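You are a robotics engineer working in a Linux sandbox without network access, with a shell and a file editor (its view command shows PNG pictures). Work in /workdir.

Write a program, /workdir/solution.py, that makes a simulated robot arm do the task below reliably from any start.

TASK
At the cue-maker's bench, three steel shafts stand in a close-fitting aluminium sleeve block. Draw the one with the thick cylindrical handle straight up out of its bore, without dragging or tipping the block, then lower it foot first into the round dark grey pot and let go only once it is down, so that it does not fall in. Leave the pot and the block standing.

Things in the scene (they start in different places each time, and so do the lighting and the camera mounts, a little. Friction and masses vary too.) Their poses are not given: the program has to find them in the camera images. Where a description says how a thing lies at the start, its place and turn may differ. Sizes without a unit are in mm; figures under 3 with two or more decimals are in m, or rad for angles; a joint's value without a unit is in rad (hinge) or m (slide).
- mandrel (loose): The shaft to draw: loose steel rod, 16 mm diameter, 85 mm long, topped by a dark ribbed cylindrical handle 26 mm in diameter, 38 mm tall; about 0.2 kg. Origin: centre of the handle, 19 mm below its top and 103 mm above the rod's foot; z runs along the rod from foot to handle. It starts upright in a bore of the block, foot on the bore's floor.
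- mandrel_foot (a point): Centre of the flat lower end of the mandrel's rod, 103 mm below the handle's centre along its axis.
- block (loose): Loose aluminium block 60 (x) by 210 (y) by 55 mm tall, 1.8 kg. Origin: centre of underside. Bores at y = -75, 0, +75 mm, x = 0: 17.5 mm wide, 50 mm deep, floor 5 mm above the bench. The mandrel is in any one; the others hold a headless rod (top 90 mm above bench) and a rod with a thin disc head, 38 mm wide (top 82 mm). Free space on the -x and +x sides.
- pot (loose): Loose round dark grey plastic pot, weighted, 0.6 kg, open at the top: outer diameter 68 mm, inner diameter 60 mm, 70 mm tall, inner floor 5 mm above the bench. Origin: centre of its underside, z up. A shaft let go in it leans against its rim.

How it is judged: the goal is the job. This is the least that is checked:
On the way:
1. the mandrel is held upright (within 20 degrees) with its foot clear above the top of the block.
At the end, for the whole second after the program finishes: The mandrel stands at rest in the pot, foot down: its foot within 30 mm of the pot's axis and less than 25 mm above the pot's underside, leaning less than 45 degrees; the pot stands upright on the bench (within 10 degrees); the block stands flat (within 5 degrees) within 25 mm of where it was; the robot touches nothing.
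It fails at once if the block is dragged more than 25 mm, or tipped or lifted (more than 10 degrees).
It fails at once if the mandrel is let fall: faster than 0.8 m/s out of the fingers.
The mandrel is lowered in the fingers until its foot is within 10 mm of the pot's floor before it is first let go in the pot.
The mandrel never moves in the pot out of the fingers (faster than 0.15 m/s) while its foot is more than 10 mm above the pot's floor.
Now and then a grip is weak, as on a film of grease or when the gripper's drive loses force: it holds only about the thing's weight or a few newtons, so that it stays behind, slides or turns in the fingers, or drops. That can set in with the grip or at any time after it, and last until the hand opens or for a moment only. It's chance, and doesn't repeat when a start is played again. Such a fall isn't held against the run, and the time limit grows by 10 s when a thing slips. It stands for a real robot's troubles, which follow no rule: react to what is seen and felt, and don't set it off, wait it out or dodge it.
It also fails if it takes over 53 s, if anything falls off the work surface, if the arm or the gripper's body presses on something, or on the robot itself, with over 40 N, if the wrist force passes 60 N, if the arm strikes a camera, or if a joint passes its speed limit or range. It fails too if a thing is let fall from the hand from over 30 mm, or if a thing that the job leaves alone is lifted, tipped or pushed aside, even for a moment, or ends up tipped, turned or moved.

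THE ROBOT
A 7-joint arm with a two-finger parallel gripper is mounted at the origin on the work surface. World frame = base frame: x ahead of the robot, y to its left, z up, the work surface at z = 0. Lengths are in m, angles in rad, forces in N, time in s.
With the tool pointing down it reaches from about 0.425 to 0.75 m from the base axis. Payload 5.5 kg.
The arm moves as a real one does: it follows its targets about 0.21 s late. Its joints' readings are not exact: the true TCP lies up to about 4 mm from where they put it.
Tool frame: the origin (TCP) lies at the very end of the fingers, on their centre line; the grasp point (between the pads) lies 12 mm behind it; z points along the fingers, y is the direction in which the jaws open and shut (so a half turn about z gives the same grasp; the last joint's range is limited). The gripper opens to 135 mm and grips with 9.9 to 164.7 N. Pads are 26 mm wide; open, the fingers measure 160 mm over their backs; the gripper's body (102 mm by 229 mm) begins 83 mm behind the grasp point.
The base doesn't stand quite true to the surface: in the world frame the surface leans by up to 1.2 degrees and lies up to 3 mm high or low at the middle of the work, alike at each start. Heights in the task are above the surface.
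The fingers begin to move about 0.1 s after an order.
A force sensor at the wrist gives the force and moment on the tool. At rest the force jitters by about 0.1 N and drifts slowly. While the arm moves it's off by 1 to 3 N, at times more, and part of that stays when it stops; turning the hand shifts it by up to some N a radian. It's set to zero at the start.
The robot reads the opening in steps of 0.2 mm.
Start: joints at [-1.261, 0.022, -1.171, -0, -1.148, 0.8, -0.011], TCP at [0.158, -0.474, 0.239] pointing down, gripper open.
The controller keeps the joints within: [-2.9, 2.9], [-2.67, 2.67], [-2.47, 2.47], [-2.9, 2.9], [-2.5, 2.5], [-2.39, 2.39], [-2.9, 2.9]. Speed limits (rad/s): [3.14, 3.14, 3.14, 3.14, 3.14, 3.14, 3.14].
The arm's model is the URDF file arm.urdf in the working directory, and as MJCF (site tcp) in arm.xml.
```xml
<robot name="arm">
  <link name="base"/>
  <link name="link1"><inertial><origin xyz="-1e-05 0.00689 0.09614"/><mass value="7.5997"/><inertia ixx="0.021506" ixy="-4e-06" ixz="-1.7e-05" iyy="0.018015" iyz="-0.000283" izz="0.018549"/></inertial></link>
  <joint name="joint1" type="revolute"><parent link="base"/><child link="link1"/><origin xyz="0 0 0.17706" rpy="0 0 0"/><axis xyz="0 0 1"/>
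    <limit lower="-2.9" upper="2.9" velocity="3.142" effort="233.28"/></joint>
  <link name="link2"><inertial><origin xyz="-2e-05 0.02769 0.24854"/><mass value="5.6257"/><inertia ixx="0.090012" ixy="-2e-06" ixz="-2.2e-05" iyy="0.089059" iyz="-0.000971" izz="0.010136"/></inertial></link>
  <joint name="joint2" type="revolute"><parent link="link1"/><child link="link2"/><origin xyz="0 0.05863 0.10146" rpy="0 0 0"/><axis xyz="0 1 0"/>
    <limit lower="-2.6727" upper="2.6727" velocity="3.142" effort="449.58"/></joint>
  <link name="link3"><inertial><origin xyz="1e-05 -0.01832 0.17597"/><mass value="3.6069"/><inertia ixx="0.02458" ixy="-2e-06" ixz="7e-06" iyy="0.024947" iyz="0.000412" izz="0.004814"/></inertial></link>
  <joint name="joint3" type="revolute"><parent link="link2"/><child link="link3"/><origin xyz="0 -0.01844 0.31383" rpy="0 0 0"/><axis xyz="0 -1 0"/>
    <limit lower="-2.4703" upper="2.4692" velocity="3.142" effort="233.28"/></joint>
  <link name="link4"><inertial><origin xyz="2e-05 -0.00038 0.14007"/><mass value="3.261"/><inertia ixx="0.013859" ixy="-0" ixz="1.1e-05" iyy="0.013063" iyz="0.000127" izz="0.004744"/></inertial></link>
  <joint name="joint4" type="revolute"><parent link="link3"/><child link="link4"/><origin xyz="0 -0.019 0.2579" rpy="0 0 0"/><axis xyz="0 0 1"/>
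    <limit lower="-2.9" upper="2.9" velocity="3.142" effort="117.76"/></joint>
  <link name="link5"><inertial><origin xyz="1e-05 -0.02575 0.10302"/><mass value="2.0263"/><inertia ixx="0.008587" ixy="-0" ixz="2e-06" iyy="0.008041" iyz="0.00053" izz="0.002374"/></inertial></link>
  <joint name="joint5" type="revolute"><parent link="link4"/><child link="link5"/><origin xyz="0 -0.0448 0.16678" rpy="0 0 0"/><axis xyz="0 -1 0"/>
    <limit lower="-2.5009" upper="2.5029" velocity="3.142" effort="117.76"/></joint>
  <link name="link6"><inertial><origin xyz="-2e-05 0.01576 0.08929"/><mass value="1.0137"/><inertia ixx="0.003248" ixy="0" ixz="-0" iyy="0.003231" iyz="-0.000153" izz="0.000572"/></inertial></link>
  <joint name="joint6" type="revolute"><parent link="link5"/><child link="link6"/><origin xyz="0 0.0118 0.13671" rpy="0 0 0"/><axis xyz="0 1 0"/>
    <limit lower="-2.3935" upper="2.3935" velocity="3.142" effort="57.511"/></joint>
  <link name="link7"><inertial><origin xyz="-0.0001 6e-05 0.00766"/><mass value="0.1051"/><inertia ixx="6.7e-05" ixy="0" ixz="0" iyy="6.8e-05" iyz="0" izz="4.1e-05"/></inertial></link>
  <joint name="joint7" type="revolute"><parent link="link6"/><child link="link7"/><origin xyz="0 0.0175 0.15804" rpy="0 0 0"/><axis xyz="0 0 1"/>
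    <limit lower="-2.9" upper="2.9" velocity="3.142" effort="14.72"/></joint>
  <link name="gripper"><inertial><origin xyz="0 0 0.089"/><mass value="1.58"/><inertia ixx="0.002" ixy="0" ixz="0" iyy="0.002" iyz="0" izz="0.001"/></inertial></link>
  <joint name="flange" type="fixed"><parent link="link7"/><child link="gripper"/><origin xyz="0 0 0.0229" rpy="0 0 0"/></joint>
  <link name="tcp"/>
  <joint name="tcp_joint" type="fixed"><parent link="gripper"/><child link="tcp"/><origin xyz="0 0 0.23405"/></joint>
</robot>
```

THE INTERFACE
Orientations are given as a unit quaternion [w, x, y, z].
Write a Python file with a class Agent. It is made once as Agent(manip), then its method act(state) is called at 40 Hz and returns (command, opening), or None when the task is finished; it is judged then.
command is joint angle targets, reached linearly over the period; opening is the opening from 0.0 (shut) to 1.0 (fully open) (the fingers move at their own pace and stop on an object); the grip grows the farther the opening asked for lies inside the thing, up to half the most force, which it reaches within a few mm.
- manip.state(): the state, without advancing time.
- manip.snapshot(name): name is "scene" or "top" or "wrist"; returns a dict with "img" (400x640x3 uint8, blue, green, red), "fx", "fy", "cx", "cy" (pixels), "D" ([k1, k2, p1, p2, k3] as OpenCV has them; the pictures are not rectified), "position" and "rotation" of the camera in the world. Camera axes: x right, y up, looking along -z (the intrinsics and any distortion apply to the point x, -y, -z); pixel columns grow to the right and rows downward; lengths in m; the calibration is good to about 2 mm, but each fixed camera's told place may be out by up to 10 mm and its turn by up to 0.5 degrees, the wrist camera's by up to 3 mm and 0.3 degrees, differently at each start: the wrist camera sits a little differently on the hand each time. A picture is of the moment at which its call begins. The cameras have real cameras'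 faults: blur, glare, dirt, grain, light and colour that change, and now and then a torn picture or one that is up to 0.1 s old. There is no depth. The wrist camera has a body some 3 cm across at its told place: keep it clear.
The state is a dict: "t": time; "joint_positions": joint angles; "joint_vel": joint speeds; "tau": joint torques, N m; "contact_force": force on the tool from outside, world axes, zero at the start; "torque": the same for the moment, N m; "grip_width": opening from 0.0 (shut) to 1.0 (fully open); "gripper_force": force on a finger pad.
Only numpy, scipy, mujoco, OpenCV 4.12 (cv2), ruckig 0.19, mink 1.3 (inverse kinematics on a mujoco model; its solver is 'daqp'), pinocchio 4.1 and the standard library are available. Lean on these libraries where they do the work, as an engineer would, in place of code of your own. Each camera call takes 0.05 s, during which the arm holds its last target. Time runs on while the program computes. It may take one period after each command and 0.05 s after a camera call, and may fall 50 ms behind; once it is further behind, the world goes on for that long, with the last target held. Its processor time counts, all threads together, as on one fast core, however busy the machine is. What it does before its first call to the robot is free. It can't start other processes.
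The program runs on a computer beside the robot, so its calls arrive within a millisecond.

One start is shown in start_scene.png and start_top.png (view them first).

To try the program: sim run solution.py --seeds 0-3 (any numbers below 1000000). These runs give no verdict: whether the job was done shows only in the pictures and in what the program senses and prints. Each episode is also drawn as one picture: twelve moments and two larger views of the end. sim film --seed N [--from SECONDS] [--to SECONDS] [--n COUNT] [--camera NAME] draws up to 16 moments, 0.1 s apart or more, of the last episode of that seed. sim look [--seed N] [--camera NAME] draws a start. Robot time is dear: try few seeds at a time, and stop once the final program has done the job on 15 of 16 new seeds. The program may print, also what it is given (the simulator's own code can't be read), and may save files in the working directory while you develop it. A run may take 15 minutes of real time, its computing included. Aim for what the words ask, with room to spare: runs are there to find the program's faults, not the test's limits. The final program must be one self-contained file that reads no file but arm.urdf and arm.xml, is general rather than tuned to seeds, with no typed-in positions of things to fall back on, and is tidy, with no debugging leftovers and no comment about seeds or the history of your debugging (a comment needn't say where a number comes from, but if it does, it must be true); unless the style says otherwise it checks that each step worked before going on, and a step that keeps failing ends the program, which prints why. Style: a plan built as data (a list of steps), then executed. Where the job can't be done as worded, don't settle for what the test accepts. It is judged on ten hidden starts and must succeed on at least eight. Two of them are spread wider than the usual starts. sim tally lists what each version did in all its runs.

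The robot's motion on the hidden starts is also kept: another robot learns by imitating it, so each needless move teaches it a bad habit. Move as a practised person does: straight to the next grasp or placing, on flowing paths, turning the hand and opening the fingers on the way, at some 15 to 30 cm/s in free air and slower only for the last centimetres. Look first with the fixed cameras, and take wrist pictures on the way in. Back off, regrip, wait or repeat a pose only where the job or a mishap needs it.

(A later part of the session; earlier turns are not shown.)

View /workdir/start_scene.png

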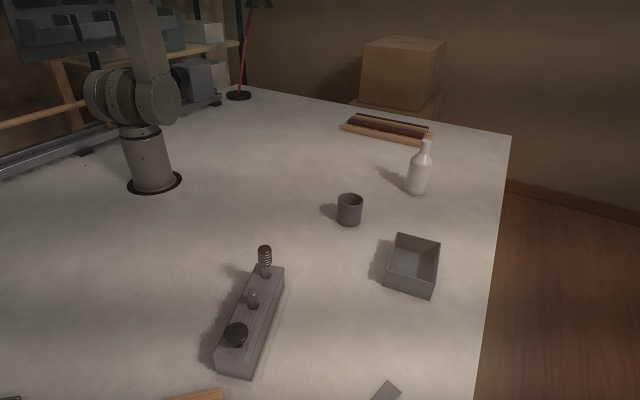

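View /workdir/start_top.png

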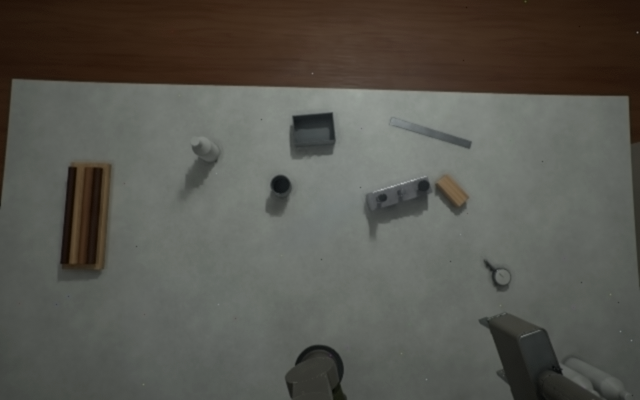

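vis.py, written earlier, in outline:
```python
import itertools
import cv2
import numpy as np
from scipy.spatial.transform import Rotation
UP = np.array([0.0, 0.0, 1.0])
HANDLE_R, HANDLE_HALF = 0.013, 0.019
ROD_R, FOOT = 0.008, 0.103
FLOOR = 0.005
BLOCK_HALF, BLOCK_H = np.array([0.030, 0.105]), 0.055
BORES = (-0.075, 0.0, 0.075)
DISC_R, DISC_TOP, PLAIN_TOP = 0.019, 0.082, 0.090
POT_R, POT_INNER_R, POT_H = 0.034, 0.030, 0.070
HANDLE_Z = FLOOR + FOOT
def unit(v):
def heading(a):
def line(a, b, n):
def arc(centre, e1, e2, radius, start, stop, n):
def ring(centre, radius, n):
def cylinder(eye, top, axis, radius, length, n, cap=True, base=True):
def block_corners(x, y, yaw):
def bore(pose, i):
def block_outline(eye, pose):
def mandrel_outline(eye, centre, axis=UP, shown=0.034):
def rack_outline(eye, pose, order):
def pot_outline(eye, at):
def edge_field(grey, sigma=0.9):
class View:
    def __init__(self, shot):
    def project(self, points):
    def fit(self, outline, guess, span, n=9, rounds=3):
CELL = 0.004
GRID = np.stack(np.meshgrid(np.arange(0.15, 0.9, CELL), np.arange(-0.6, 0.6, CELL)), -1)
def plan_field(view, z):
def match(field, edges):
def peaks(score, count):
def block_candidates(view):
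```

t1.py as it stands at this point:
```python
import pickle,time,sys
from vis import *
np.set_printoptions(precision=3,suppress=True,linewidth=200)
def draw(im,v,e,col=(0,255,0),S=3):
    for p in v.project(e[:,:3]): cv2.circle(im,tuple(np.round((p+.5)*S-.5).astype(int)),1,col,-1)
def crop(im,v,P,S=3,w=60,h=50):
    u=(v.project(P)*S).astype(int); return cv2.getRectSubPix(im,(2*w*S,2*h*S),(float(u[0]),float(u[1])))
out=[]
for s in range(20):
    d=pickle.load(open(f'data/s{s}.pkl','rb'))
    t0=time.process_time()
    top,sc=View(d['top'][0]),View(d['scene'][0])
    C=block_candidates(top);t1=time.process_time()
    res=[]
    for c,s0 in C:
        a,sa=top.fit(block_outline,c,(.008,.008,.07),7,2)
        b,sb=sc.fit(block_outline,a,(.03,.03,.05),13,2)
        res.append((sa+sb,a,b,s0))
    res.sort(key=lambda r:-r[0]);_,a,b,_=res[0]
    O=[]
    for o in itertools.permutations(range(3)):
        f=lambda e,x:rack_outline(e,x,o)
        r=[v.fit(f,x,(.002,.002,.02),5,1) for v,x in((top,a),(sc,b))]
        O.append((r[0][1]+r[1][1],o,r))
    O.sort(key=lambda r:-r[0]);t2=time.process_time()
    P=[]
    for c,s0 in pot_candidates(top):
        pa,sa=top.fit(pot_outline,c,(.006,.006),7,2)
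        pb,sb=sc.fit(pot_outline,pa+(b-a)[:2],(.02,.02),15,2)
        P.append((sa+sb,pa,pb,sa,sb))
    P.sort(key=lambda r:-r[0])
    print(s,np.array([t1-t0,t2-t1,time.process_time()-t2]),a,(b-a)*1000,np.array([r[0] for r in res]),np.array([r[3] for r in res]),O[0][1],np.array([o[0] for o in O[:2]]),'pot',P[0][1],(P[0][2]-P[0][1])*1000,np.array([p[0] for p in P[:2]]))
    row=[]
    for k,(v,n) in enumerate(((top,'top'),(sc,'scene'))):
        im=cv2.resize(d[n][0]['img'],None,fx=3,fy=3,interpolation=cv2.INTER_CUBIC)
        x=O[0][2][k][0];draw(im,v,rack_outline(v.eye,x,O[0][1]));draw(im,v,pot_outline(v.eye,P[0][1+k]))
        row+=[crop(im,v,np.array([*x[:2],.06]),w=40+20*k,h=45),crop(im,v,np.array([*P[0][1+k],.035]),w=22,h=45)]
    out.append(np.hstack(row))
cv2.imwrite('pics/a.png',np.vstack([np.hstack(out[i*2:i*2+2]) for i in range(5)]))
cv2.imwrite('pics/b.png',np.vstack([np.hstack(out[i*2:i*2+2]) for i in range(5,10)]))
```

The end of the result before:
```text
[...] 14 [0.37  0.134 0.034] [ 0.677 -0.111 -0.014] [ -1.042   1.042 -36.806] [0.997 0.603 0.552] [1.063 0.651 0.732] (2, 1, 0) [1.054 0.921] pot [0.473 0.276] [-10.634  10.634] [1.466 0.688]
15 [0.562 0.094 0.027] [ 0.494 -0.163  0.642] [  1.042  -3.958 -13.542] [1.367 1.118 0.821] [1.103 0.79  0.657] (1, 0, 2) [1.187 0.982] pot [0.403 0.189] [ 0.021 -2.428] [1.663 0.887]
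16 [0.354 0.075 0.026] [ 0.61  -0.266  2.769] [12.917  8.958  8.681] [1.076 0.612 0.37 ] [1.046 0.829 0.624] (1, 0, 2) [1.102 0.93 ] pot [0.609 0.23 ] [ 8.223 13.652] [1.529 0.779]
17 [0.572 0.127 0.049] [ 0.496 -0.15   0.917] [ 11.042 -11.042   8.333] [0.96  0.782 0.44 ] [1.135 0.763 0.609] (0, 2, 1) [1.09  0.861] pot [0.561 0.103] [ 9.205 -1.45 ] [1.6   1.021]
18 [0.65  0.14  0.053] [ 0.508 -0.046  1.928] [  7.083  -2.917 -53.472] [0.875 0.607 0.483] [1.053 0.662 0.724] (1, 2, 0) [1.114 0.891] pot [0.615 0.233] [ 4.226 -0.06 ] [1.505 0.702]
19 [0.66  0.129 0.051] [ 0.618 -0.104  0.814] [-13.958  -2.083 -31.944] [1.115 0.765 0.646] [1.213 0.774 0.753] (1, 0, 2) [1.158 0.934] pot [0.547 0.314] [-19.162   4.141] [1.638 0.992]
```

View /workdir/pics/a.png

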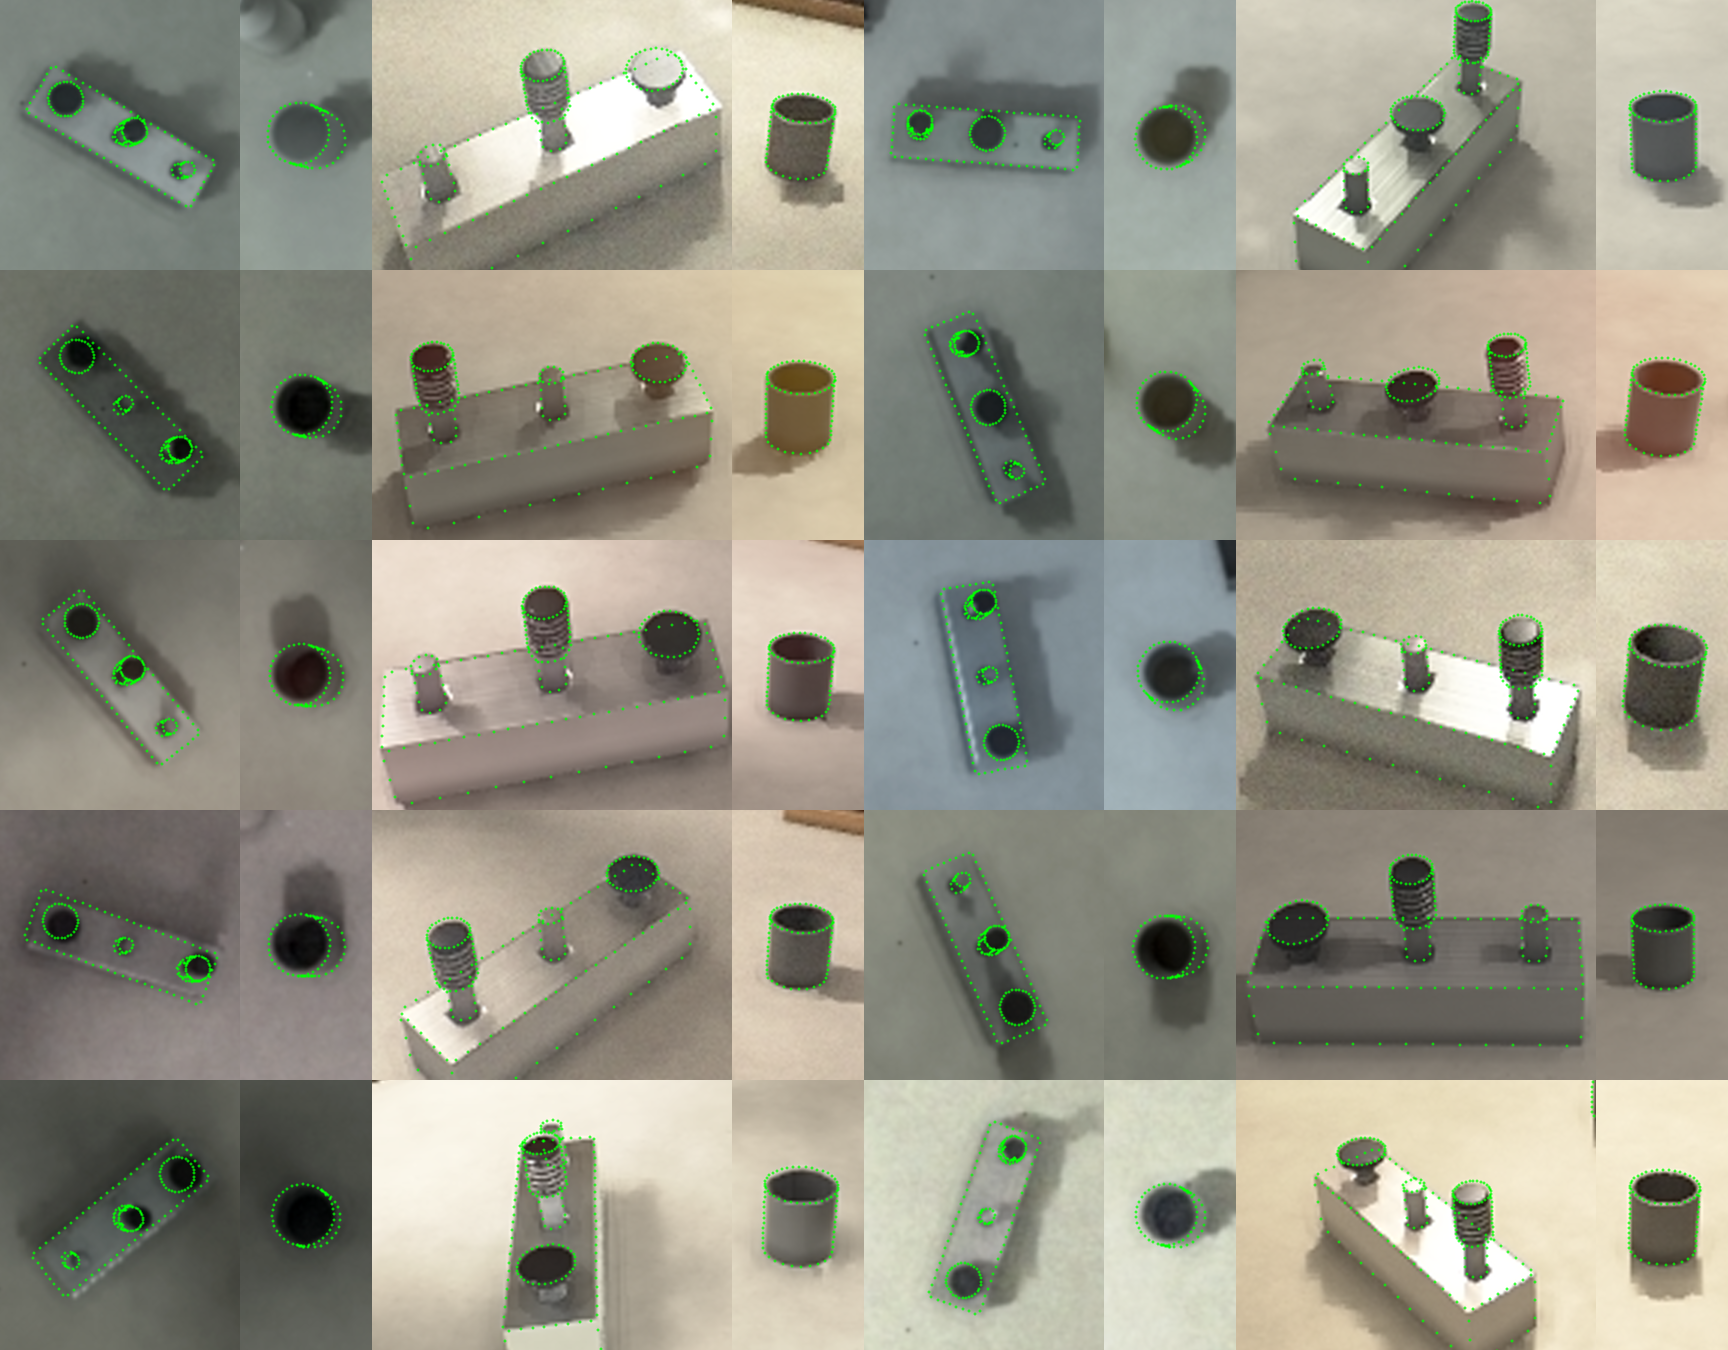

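```bash
cd /workdir; cat > t2.py <<'E'
import pickle,mujoco
from vis import *
np.set_printoptions(precision=4,suppress=True,linewidth=200)
D=[pickle.load(open(f'data/s{i}.pkl','rb')) for i in range(20)]
m=mujoco.MjModel.from_xml_path('arm.xml');d=mujoco.MjData(m);d.qpos[:]=D[0]['state']['joint_positions'];mujoco.mj_kinematics(m,d)
Rt=d.site_xmat[0].reshape(3,3);p=d.site_xpos[0]
G=[View(x['wrist'][0]).grey for x in D]
G=[np.log(g+20) for g in G]
ref=G[3];acc=[];sh=[]
for g in G:
    W=np.eye(2,3,dtype=np.float32);mask=np.zeros(g.shape,np.uint8);mask[232:275,190:265]=1;mask[232:275,392:455]=1
    _,W=cv2.findTransformECC(ref,g,W,cv2.MOTION_TRANSLATION,(3,50,1e-5),mask,3);sh.append(W[:,2])
sh=np.array(sh);sh-=sh.mean(0);print(sh.T)
A=np.mean([cv2.warpAffine(g,np.array([[1,0,s[0]],[0,1,s[1]]],np.float32),(640,400),flags=cv2.INTER_CUBIC|cv2.WARP_INVERSE_MAP) for g,s in zip(G,sh)],0)
v=View(D[0]['wrist'][0]);v.eye=Rt.T@(v.eye-p);v.axes=Rt.T@v.axes
S=7;x0,y0=185,228
im=cv2.resize(cv2.normalize(A[y0:300,x0:465],None,0,255,cv2.NORM_MINMAX).astype(np.uint8),None,fx=S,fy=S,interpolation=cv2.INTER_CUBIC);im=cv2.cvtColor(im,cv2.COLOR_GRAY2BGR);raw=im.copy()
for s in(-1,1):
  for x in(-.013,.013):
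    for y in(.0675,.08):
      for z in np.arange(0,-.06,-.005):
        u=(v.project(np.array([x,s*y,z]))-[x0,y0]+.5)*S-.5
        cv2.circle(im,tuple(u.round().astype(int)),2,(0,0,255) if x>0 else (0,255,0),-1)
cv2.imwrite('pics/a.png',np.vstack([im,raw]))
E
python3 t2.py
```

View /workdir/pics/a.png

```text
[[ 0.8891 -1.9846 -0.0055 -0.4088  1.2136  0.6745  1.381  -0.7585 -0.8363  1.5638 -1.4889  2.5468 -0.3513  1.4919  0.3927 -2.83   -0.1088 -0.4441  0.7366 -1.6732]
 [ 1.3512  0.9642  0.9218 -2.066  -3.0574 -4.2572 -0.7152 -0.9697 -0.889  -1.4093  1.5122 19.752  -3.339  -1.7805  0.094  -1.744  -0.1885 -3.127   0.7192 -1.772 ]]
```

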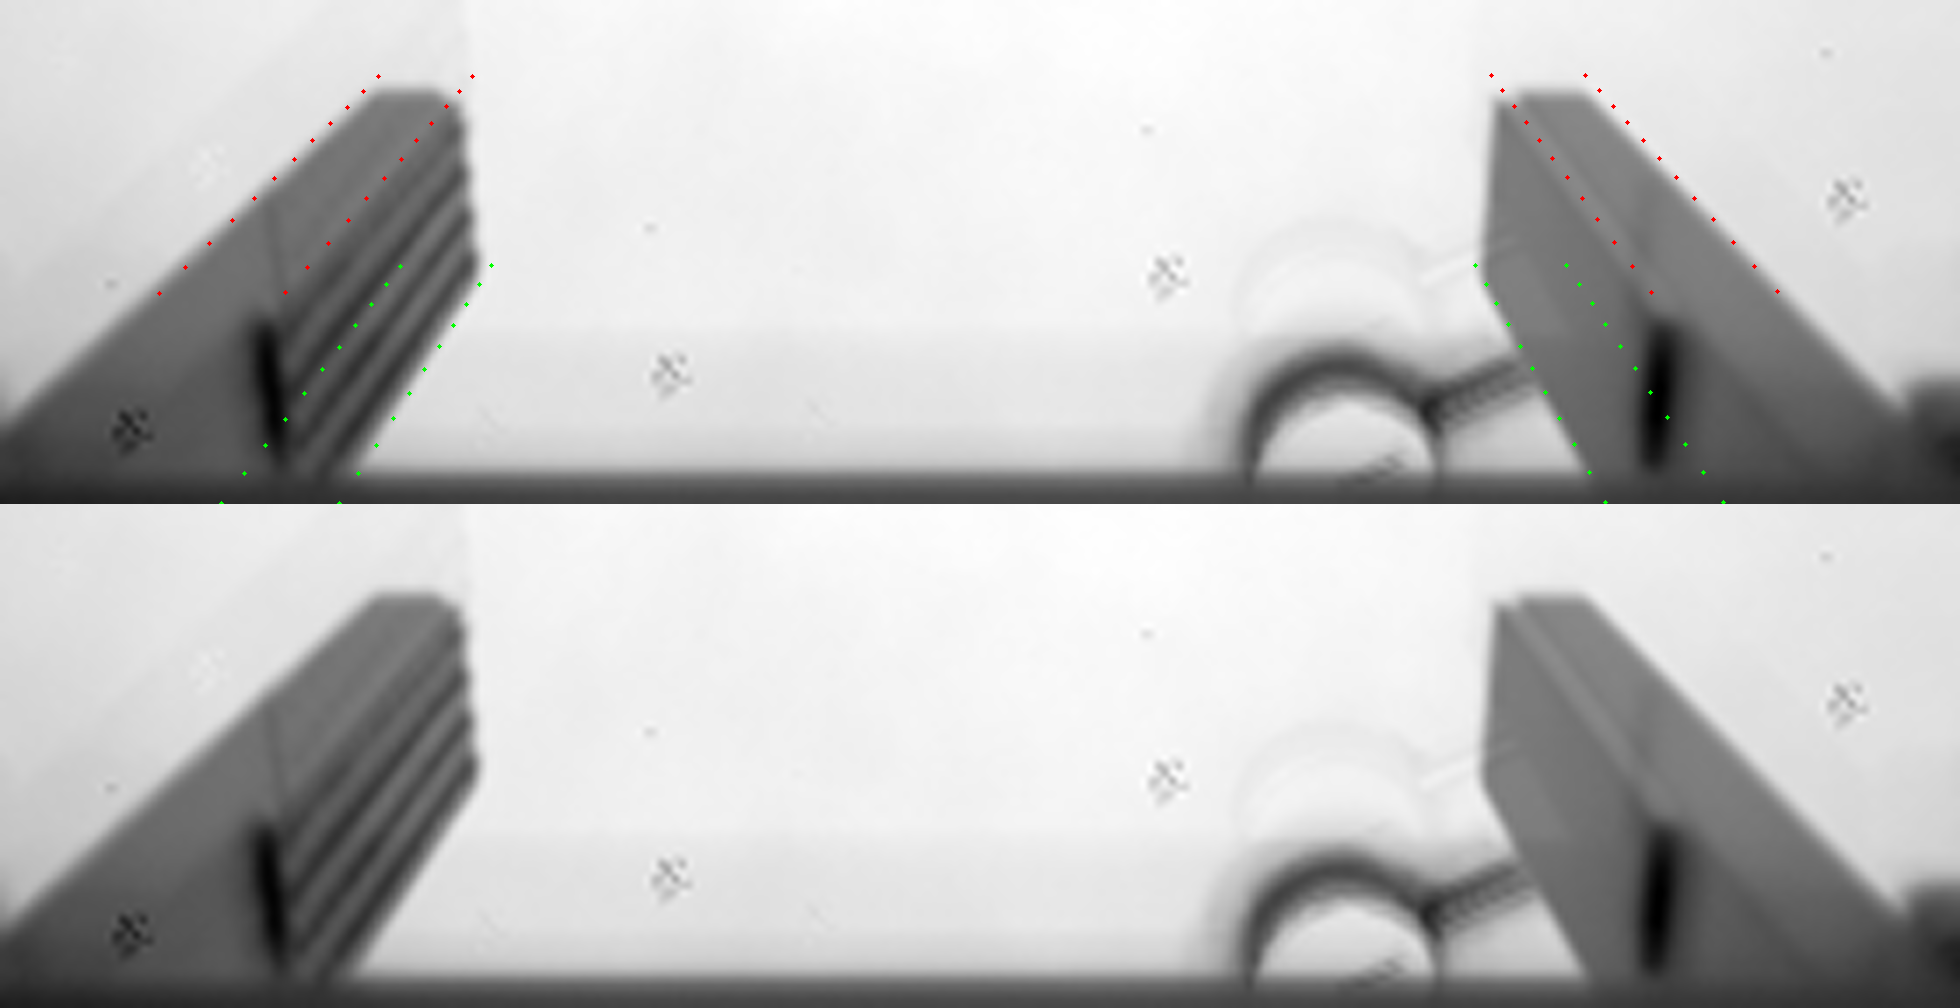

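```bash
cd /workdir; cat > exp_body.py <<'E'
import mujoco, mink, ruckig, pickle, time
DT=0.025; OPEN=0.135
def tool_axes(yaw,pitch=0):
    return Rotation.from_euler('ZY',[yaw,np.pi+pitch]).as_matrix()
def finger_outline(half):
    parts=[]
    for s in(-1,1):
        P=lambda x,y,z:np.array([x,s*(half+y),z])
        parts+=[line(P(.013,.0118,-.003),P(.013,.0125,-.05),16),line(P(.013,.003,-.002),P(.013,.011,-.002),8),
                line(P(.011,.0006,-.002),P(-.011,.0006,-.002),8),line(P(-.013,.0004,-.004),P(-.013,.0004,-.025),6)]
    return np.vstack(parts)
class Agent:
    def __init__(s,manip):
        s.m=manip
        s.model=mujoco.MjModel.from_xml_path('arm.xml');s.data=mujoco.MjData(s.model)
        s.cfg=mink.Configuration(s.model);s.task=mink.FrameTask('tcp','site',1.0,0.5)
        s.post=mink.PostureTask(s.model,np.array([0,1,1,1,1,1,0])*1e-3)
        s.otg=ruckig.Ruckig(5,DT);s.inp=ruckig.InputParameter(5);s.out=ruckig.OutputParameter(5)
        S=ruckig.Synchronization;s.inp.per_dof_synchronization=[S.Phase,S.Phase,S.No,S.Phase,S.Phase]
        s.inp.max_acceleration=[.7,.7,.7,3,3];s.inp.max_jerk=[5,5,5,20,20]
        s.st=manip.state();q=s.st['joint_positions'];s.cfg.update(q);s.post.set_target(q)
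        p,R=s.fk(q);s.pose=np.array([*p,np.arctan2(-R[1,0],-R[0,0]),0]);s.inp.current_position=s.pose;s.goal=s.pose.copy()
        s.opening=OPEN;s.speed=.28;s.vz=.2;s.log=[];s.shots=[];s.tag='';s.g=s.run()
    def fk(s,q):
        s.data.qpos[:]=q;mujoco.mj_kinematics(s.model,s.data);return s.data.site_xpos[0].copy(),s.data.site_xmat[0].reshape(3,3).copy()
    def act(s,st):
        s.st=st;s.p,s.R=s.fk(st['joint_positions'])
        try: next(s.g)
        except StopIteration:
            k=int(abs(s.key)*1e7);print('key',k);pickle.dump(dict(log=s.log,shots=s.shots),open(f'/workdir/data/run_{k}.pkl','wb'));return None
        s.inp.target_position=s.goal;s.inp.max_velocity=[s.speed,s.speed,s.vz,1.2,1.2]
        s.otg.update(s.inp,s.out);s.out.pass_to_input(s.inp);s.pose=np.array(s.out.new_position)
        s.task.set_target(mink.SE3.from_rotation_and_translation(mink.SO3.from_matrix(tool_axes(*s.pose[3:])),s.pose[:3]))
        for _ in range(2): s.cfg.integrate_inplace(mink.solve_ik(s.cfg,[s.task,s.post],DT,'daqp',damping=1e-7),DT)
        s.log.append(dict(st,p=s.p,R=s.R,cmd=s.pose,q=s.cfg.q.copy(),op=s.opening,tag=s.tag))
        return s.cfg.q.copy(),s.opening/OPEN
    def snap(s,n):
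        sh=s.m.snapshot(n);s.shots.append(dict(sh,name=n,tag=s.tag,st=s.st,p=s.p,R=s.R));return sh
    def wrist(s):
        v=View(s.snap('wrist'));v.eye=v.eye+s.R@s.mount;return v
    def wait(s,T):
        t=s.st['t']
        while s.st['t']<t+T: yield
    def run(s):
        sh=s.snap('top');s.key=sh['position'][0];top,sc=View(sh),View(s.snap('scene'));w=View(s.snap('wrist'))
        w.eye=s.R.T@(w.eye-s.p);w.axes=s.R.T@w.axes;F=finger_outline(OPEN/2)
        s.mount,q=w.fit(lambda e,x:F-[*x,0,0,0],(0,0,0),(.005,.005,.005),9,3);print('mount',s.mount,q)
        c=block_candidates(top)[0][0]
        a,sa=top.fit(block_outline,c,(.008,.008,.07),7,2);b,sb=sc.fit(block_outline,a,(.03,.03,.05),13,2)
        o=max(itertools.permutations(range(3)),key=lambda o:sum(v.fit(lambda e,x:rack_outline(e,x,o),x,(.002,.002,.02),5,1)[1] for v,x in((top,a),(sc,b))))
        P=[]
        for c,s0 in pot_candidates(top):
            pa,sa=top.fit(pot_outline,c,(.006,.006),7,2);pb,sb=sc.fit(pot_outline,pa+(b-a)[:2],(.02,.02),15,2);P.append((sa+sb,(pa+pb)/2))
        pot=max(P,key=lambda r:r[0])[1];blk=(a+b)/2;h=bore(blk,o[0])[:2];print('handle',h,'pot',pot)
        yield
        s.tag='reach';s.goal[:4]=[*h,.19,np.arctan2(h[1],h[0])];s.opening=.06
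        while np.linalg.norm(s.pose[:2]-h)>.03: yield
        s.goal[2]=.15;s.vz=.08;s.tag='desc'
        for i in range(7):
            v=s.wrist()
            if i==0:
                blk,q=v.fit(lambda e,x:rack_outline(e,x,o),blk,(.025,.025,.05),13,2);h=bore(blk,o[0])[:2];print('rack',h,q)
            h,q=v.fit(lambda e,x:mandrel_outline(e,np.array([*x,HANDLE_Z])),h,(.006,.006),13,2);print(round(s.st['t'],2),s.p.round(4),h.round(4),round(q,2))
            s.goal[:2]=h
            if i==2: s.goal[2]=.094
            yield from s.wait(.25)
        s.tag='close'
        while s.opening>.020: s.opening-=.0005 if s.opening<.032 else .003; yield
        yield from s.wait(.5)
        s.wrist();s.tag='draw';s.goal[2]=.094+.085;s.vz=.05
        while s.pose[2]<s.goal[2]-.001: yield
        yield from s.wait(.3)
        s.wrist();s.snap('scene');s.tag='carry';s.goal[:4]=[*pot,.19,np.arctan2(pot[1],pot[0])]
        while np.linalg.norm(s.pose[:2]-pot)>.08: yield
        for i in range(4):
            v=s.wrist();pot,q=v.fit(pot_outline,pot,(.02,.02),15,2);print('pot',pot.round(4),round(q,2));s.goal[:2]=pot
            yield from s.wait(.2)
        s.tag='lower';s.goal[2]=.11;s.vz=.1
        while s.pose[2]>.112: yield
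        s.vz=.01;s.goal[2]=.085;yield from s.wait(.3);f0=s.st['contact_force'][2];s.tag='touch'
        while s.pose[2]>.0855 and s.st['contact_force'][2]-f0<4: yield
        s.goal[2]=s.pose[2];s.tag='hold';yield from s.wait(.6);s.wrist()
        s.tag='open';s.opening=.06;yield from s.wait(.6)
        s.tag='up';s.goal[2]=.19;s.vz=.2;yield from s.wait(1.2);s.wrist();s.snap('scene');s.snap('top')
E
cat vis.py exp_body.py > exp.py
cat > runs.sh <<'E'
#!/bin/bash
sim run $1 --seeds $2 | tee run.log
python3 - <<'P'
import re,os
for blk in re.split(r'(?m)^(?=seed \d+:)',open('run.log').read()):
    a=re.match(r'seed (\d+)',blk);k=re.search(r'key (\d+)',blk)
    if a and k: os.replace(f'data/run_{k[1]}.pkl',f'data/r{a[1]}.pkl')
P
E
chmod +x runs.sh; ./runs.sh exp.py 0-1
```

```text
seed 0: ran (17.03 s, 0.36 s of it while the program computed)
  peaks (forces smoothed over 0.04 s; joint_speed as a share of its limit): {'wrist_N': 19.24, 'joint_speed': 0.21}
  printed:
    mount [ 0.00098145 -0.00059082  0.00026855] 0.7689164876937866
    handle [ 0.55390972 -0.23547917] pot [0.57482696 0.37503104]
    rack [ 0.55634028 -0.23964583] 0.5093603730201721
    2.16 [ 0.4794 -0.2821  0.19  ] [ 0.5561 -0.2394] 0.34
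    2.41 [ 0.5285 -0.2516  0.1897] [ 0.5565 -0.2402] 0.63
    2.66 [ 0.5493 -0.2412  0.1816] [ 0.5565 -0.24  ] 0.59
    2.91 [ 0.5545 -0.2404  0.1697] [ 0.5561 -0.2402] 0.57
    3.16 [ 0.5551 -0.2401  0.1515] [ 0.5563 -0.2398] 0.62
    3.41 [ 0.5554 -0.24    0.1349] [ 0.5561 -0.24  ] 0.64
    3.66 [ 0.5557 -0.24    0.1188] [ 0.5557 -0.2398] 0.63
    pot [0.5829 0.3574] 0.69
    pot [0.5829 0.3566] 0.57
    pot [0.5819 0.3555] 0.5
    pot [0.5808 0.3545] 0.6
    key 4589518
seed 1: ran (16.3 s, 0.33 s of it while the program computed)
  peaks (forces smoothed over 0.04 s; joint_speed as a share of its limit): {'wrist_N': 29.01, 'joint_speed': 0.28}
  printed:
    mount [0.00065918 0.00223145 0.00017578] 0.7226526141166687
    handle [ 0.6105244  -0.00741464] pot [0.38380357 0.21358844]
    rack [ 0.61558613 -0.01678074] 0.3823765218257904
    2.4 [ 0.5448 -0.0786  0.1905] [ 0.6152 -0.0168] 0.28
    2.65 [ 0.5897 -0.0303  0.1898] [ 0.6154 -0.0178] 0.54
    2.9 [ 0.6068 -0.0117  0.1817] [ 0.615  -0.0174] 0.63
    3.15 [ 0.6121 -0.0109  0.1701] [ 0.6152 -0.0174] 0.66
    3.4 [ 0.6129 -0.0109  0.1516] [ 0.6148 -0.0172] 0.64
    3.65 [ 0.6135 -0.0132  0.1349] [ 0.6152 -0.0174] 0.64
    3.9 [ 0.614  -0.015   0.1188] [ 0.6146 -0.0172] 0.62
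    pot [0.3919 0.2079] 0.63
    pot [0.3924 0.206 ] 0.63
    pot [0.3908 0.2086] 0.55
    pot [0.3924 0.201 ] 0.52
    key 4363817
seed 0 drawn, picture: /workdir/pics/film_22_0.png
seed 1 drawn, picture: /workdir/pics/film_22_1.png
2 run
```

View /workdir/pics/film_22_0.png

```bash
cd /workdir; cat > plot.py <<'E'
import pickle,sys,cv2,numpy as np
def plot(s,t0=0,t1=99,W=950):
    L=[l for l in pickle.load(open(f'data/r{s}.pkl','rb'))['log'] if t0<=l['t']<=t1];g=lambda k:np.array([l[k] for l in L]);t=g('t')
    Ft=np.einsum('nij,ni->nj',g('R'),g('contact_force'));Mt=np.einsum('nij,ni->nj',g('R'),g('torque'))
    v=np.linalg.norm(np.gradient(g('p'),t,axis=0),axis=1)
    rows=[('z cmd,z,speed',np.c_[g('cmd')[:,2],g('p')[:,2],v]),('F tool x,y; world z',np.c_[Ft[:,:2],g('contact_force')[:,2]]),('M tool',Mt),('grip N, width mm',np.c_[g('gripper_force'),np.minimum(g('grip_width')*135,70),np.minimum(g('op')*1000,70)]),('err mm',np.clip((g('p')-g('cmd')[:,:3])*1000,-5,5))]
    out=[]
    for n,y in rows:
        H=260;im=np.full((H,W,3),255,np.uint8);lo,hi=y.min(),y.max()+1e-9
        X=(50+(t-t[0])/(t[-1]-t[0])*(W-55));Y=lambda a:H-10-(a-lo)/(hi-lo)*(H-30)
        st=10**np.floor(np.log10((hi-lo)/2));st*=2 if (hi-lo)/st>10 else 1
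        for a in np.arange(np.ceil(lo/st)*st,hi,st):
            cv2.line(im,(50,int(Y(a))),(W,int(Y(a))),(225,)*3);cv2.putText(im,f'{a:.3g}' if abs(a)>1e-9 else '0',(0,int(Y(a))+4),0,.4,0)
        for i in range(1,len(L)):
            if L[i]['tag']!=L[i-1]['tag']: cv2.line(im,(int(X[i]),0),(int(X[i]),H),(170,)*3);cv2.putText(im,L[i]['tag'][:7],(int(X[i]),26),0,.35,0)
            if int(t[i])!=int(t[i-1]): cv2.putText(im,str(int(t[i])),(int(X[i]),H-1),0,.35,0)
        for c,col in zip(y.T,((0,0,255),(0,160,0),(255,0,0))): cv2.polylines(im,[np.c_[X,Y(c)].astype(np.int32)],False,col,1,cv2.LINE_AA)
        cv2.putText(im,f'{s} {n}',(55,12),0,.45,0);out.append(im)
    return np.vstack(out)
if __name__=='__main__':
    cv2.imwrite('pics/a.png',np.hstack([plot(*map(eval,a.split(':'))) for a in sys.argv[1:]]))
E
python3 plot.py 0 1; cat > shots.py <<'E'
import pickle,sys,cv2,numpy as np
S=[x for x in pickle.load(open(f'data/r{sys.argv[1]}.pkl','rb'))['shots'] if x['name']=='wrist'][int(sys.argv[2]) if len(sys.argv)>2 else 1:][:20]
ims=[]
for x in S:
    im=cv2.resize(x['img'][130:310,200:440],None,fx=2,fy=2,interpolation=cv2.INTER_CUBIC);cv2.putText(im,f"{x['tag']} {x['st']['t']:.2f}",(5,15),0,.5,(0,255,0));ims.append(im)
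while len(ims)%4: ims.append(0*ims[0])
cv2.imwrite('pics/b.png',np.vstack([np.hstack(ims[i:i+4]) for i in range(0,len(ims),4)]))
E
python3 shots.py 1
```

View /workdir/pics/a.png

View /workdir/pics/b.png

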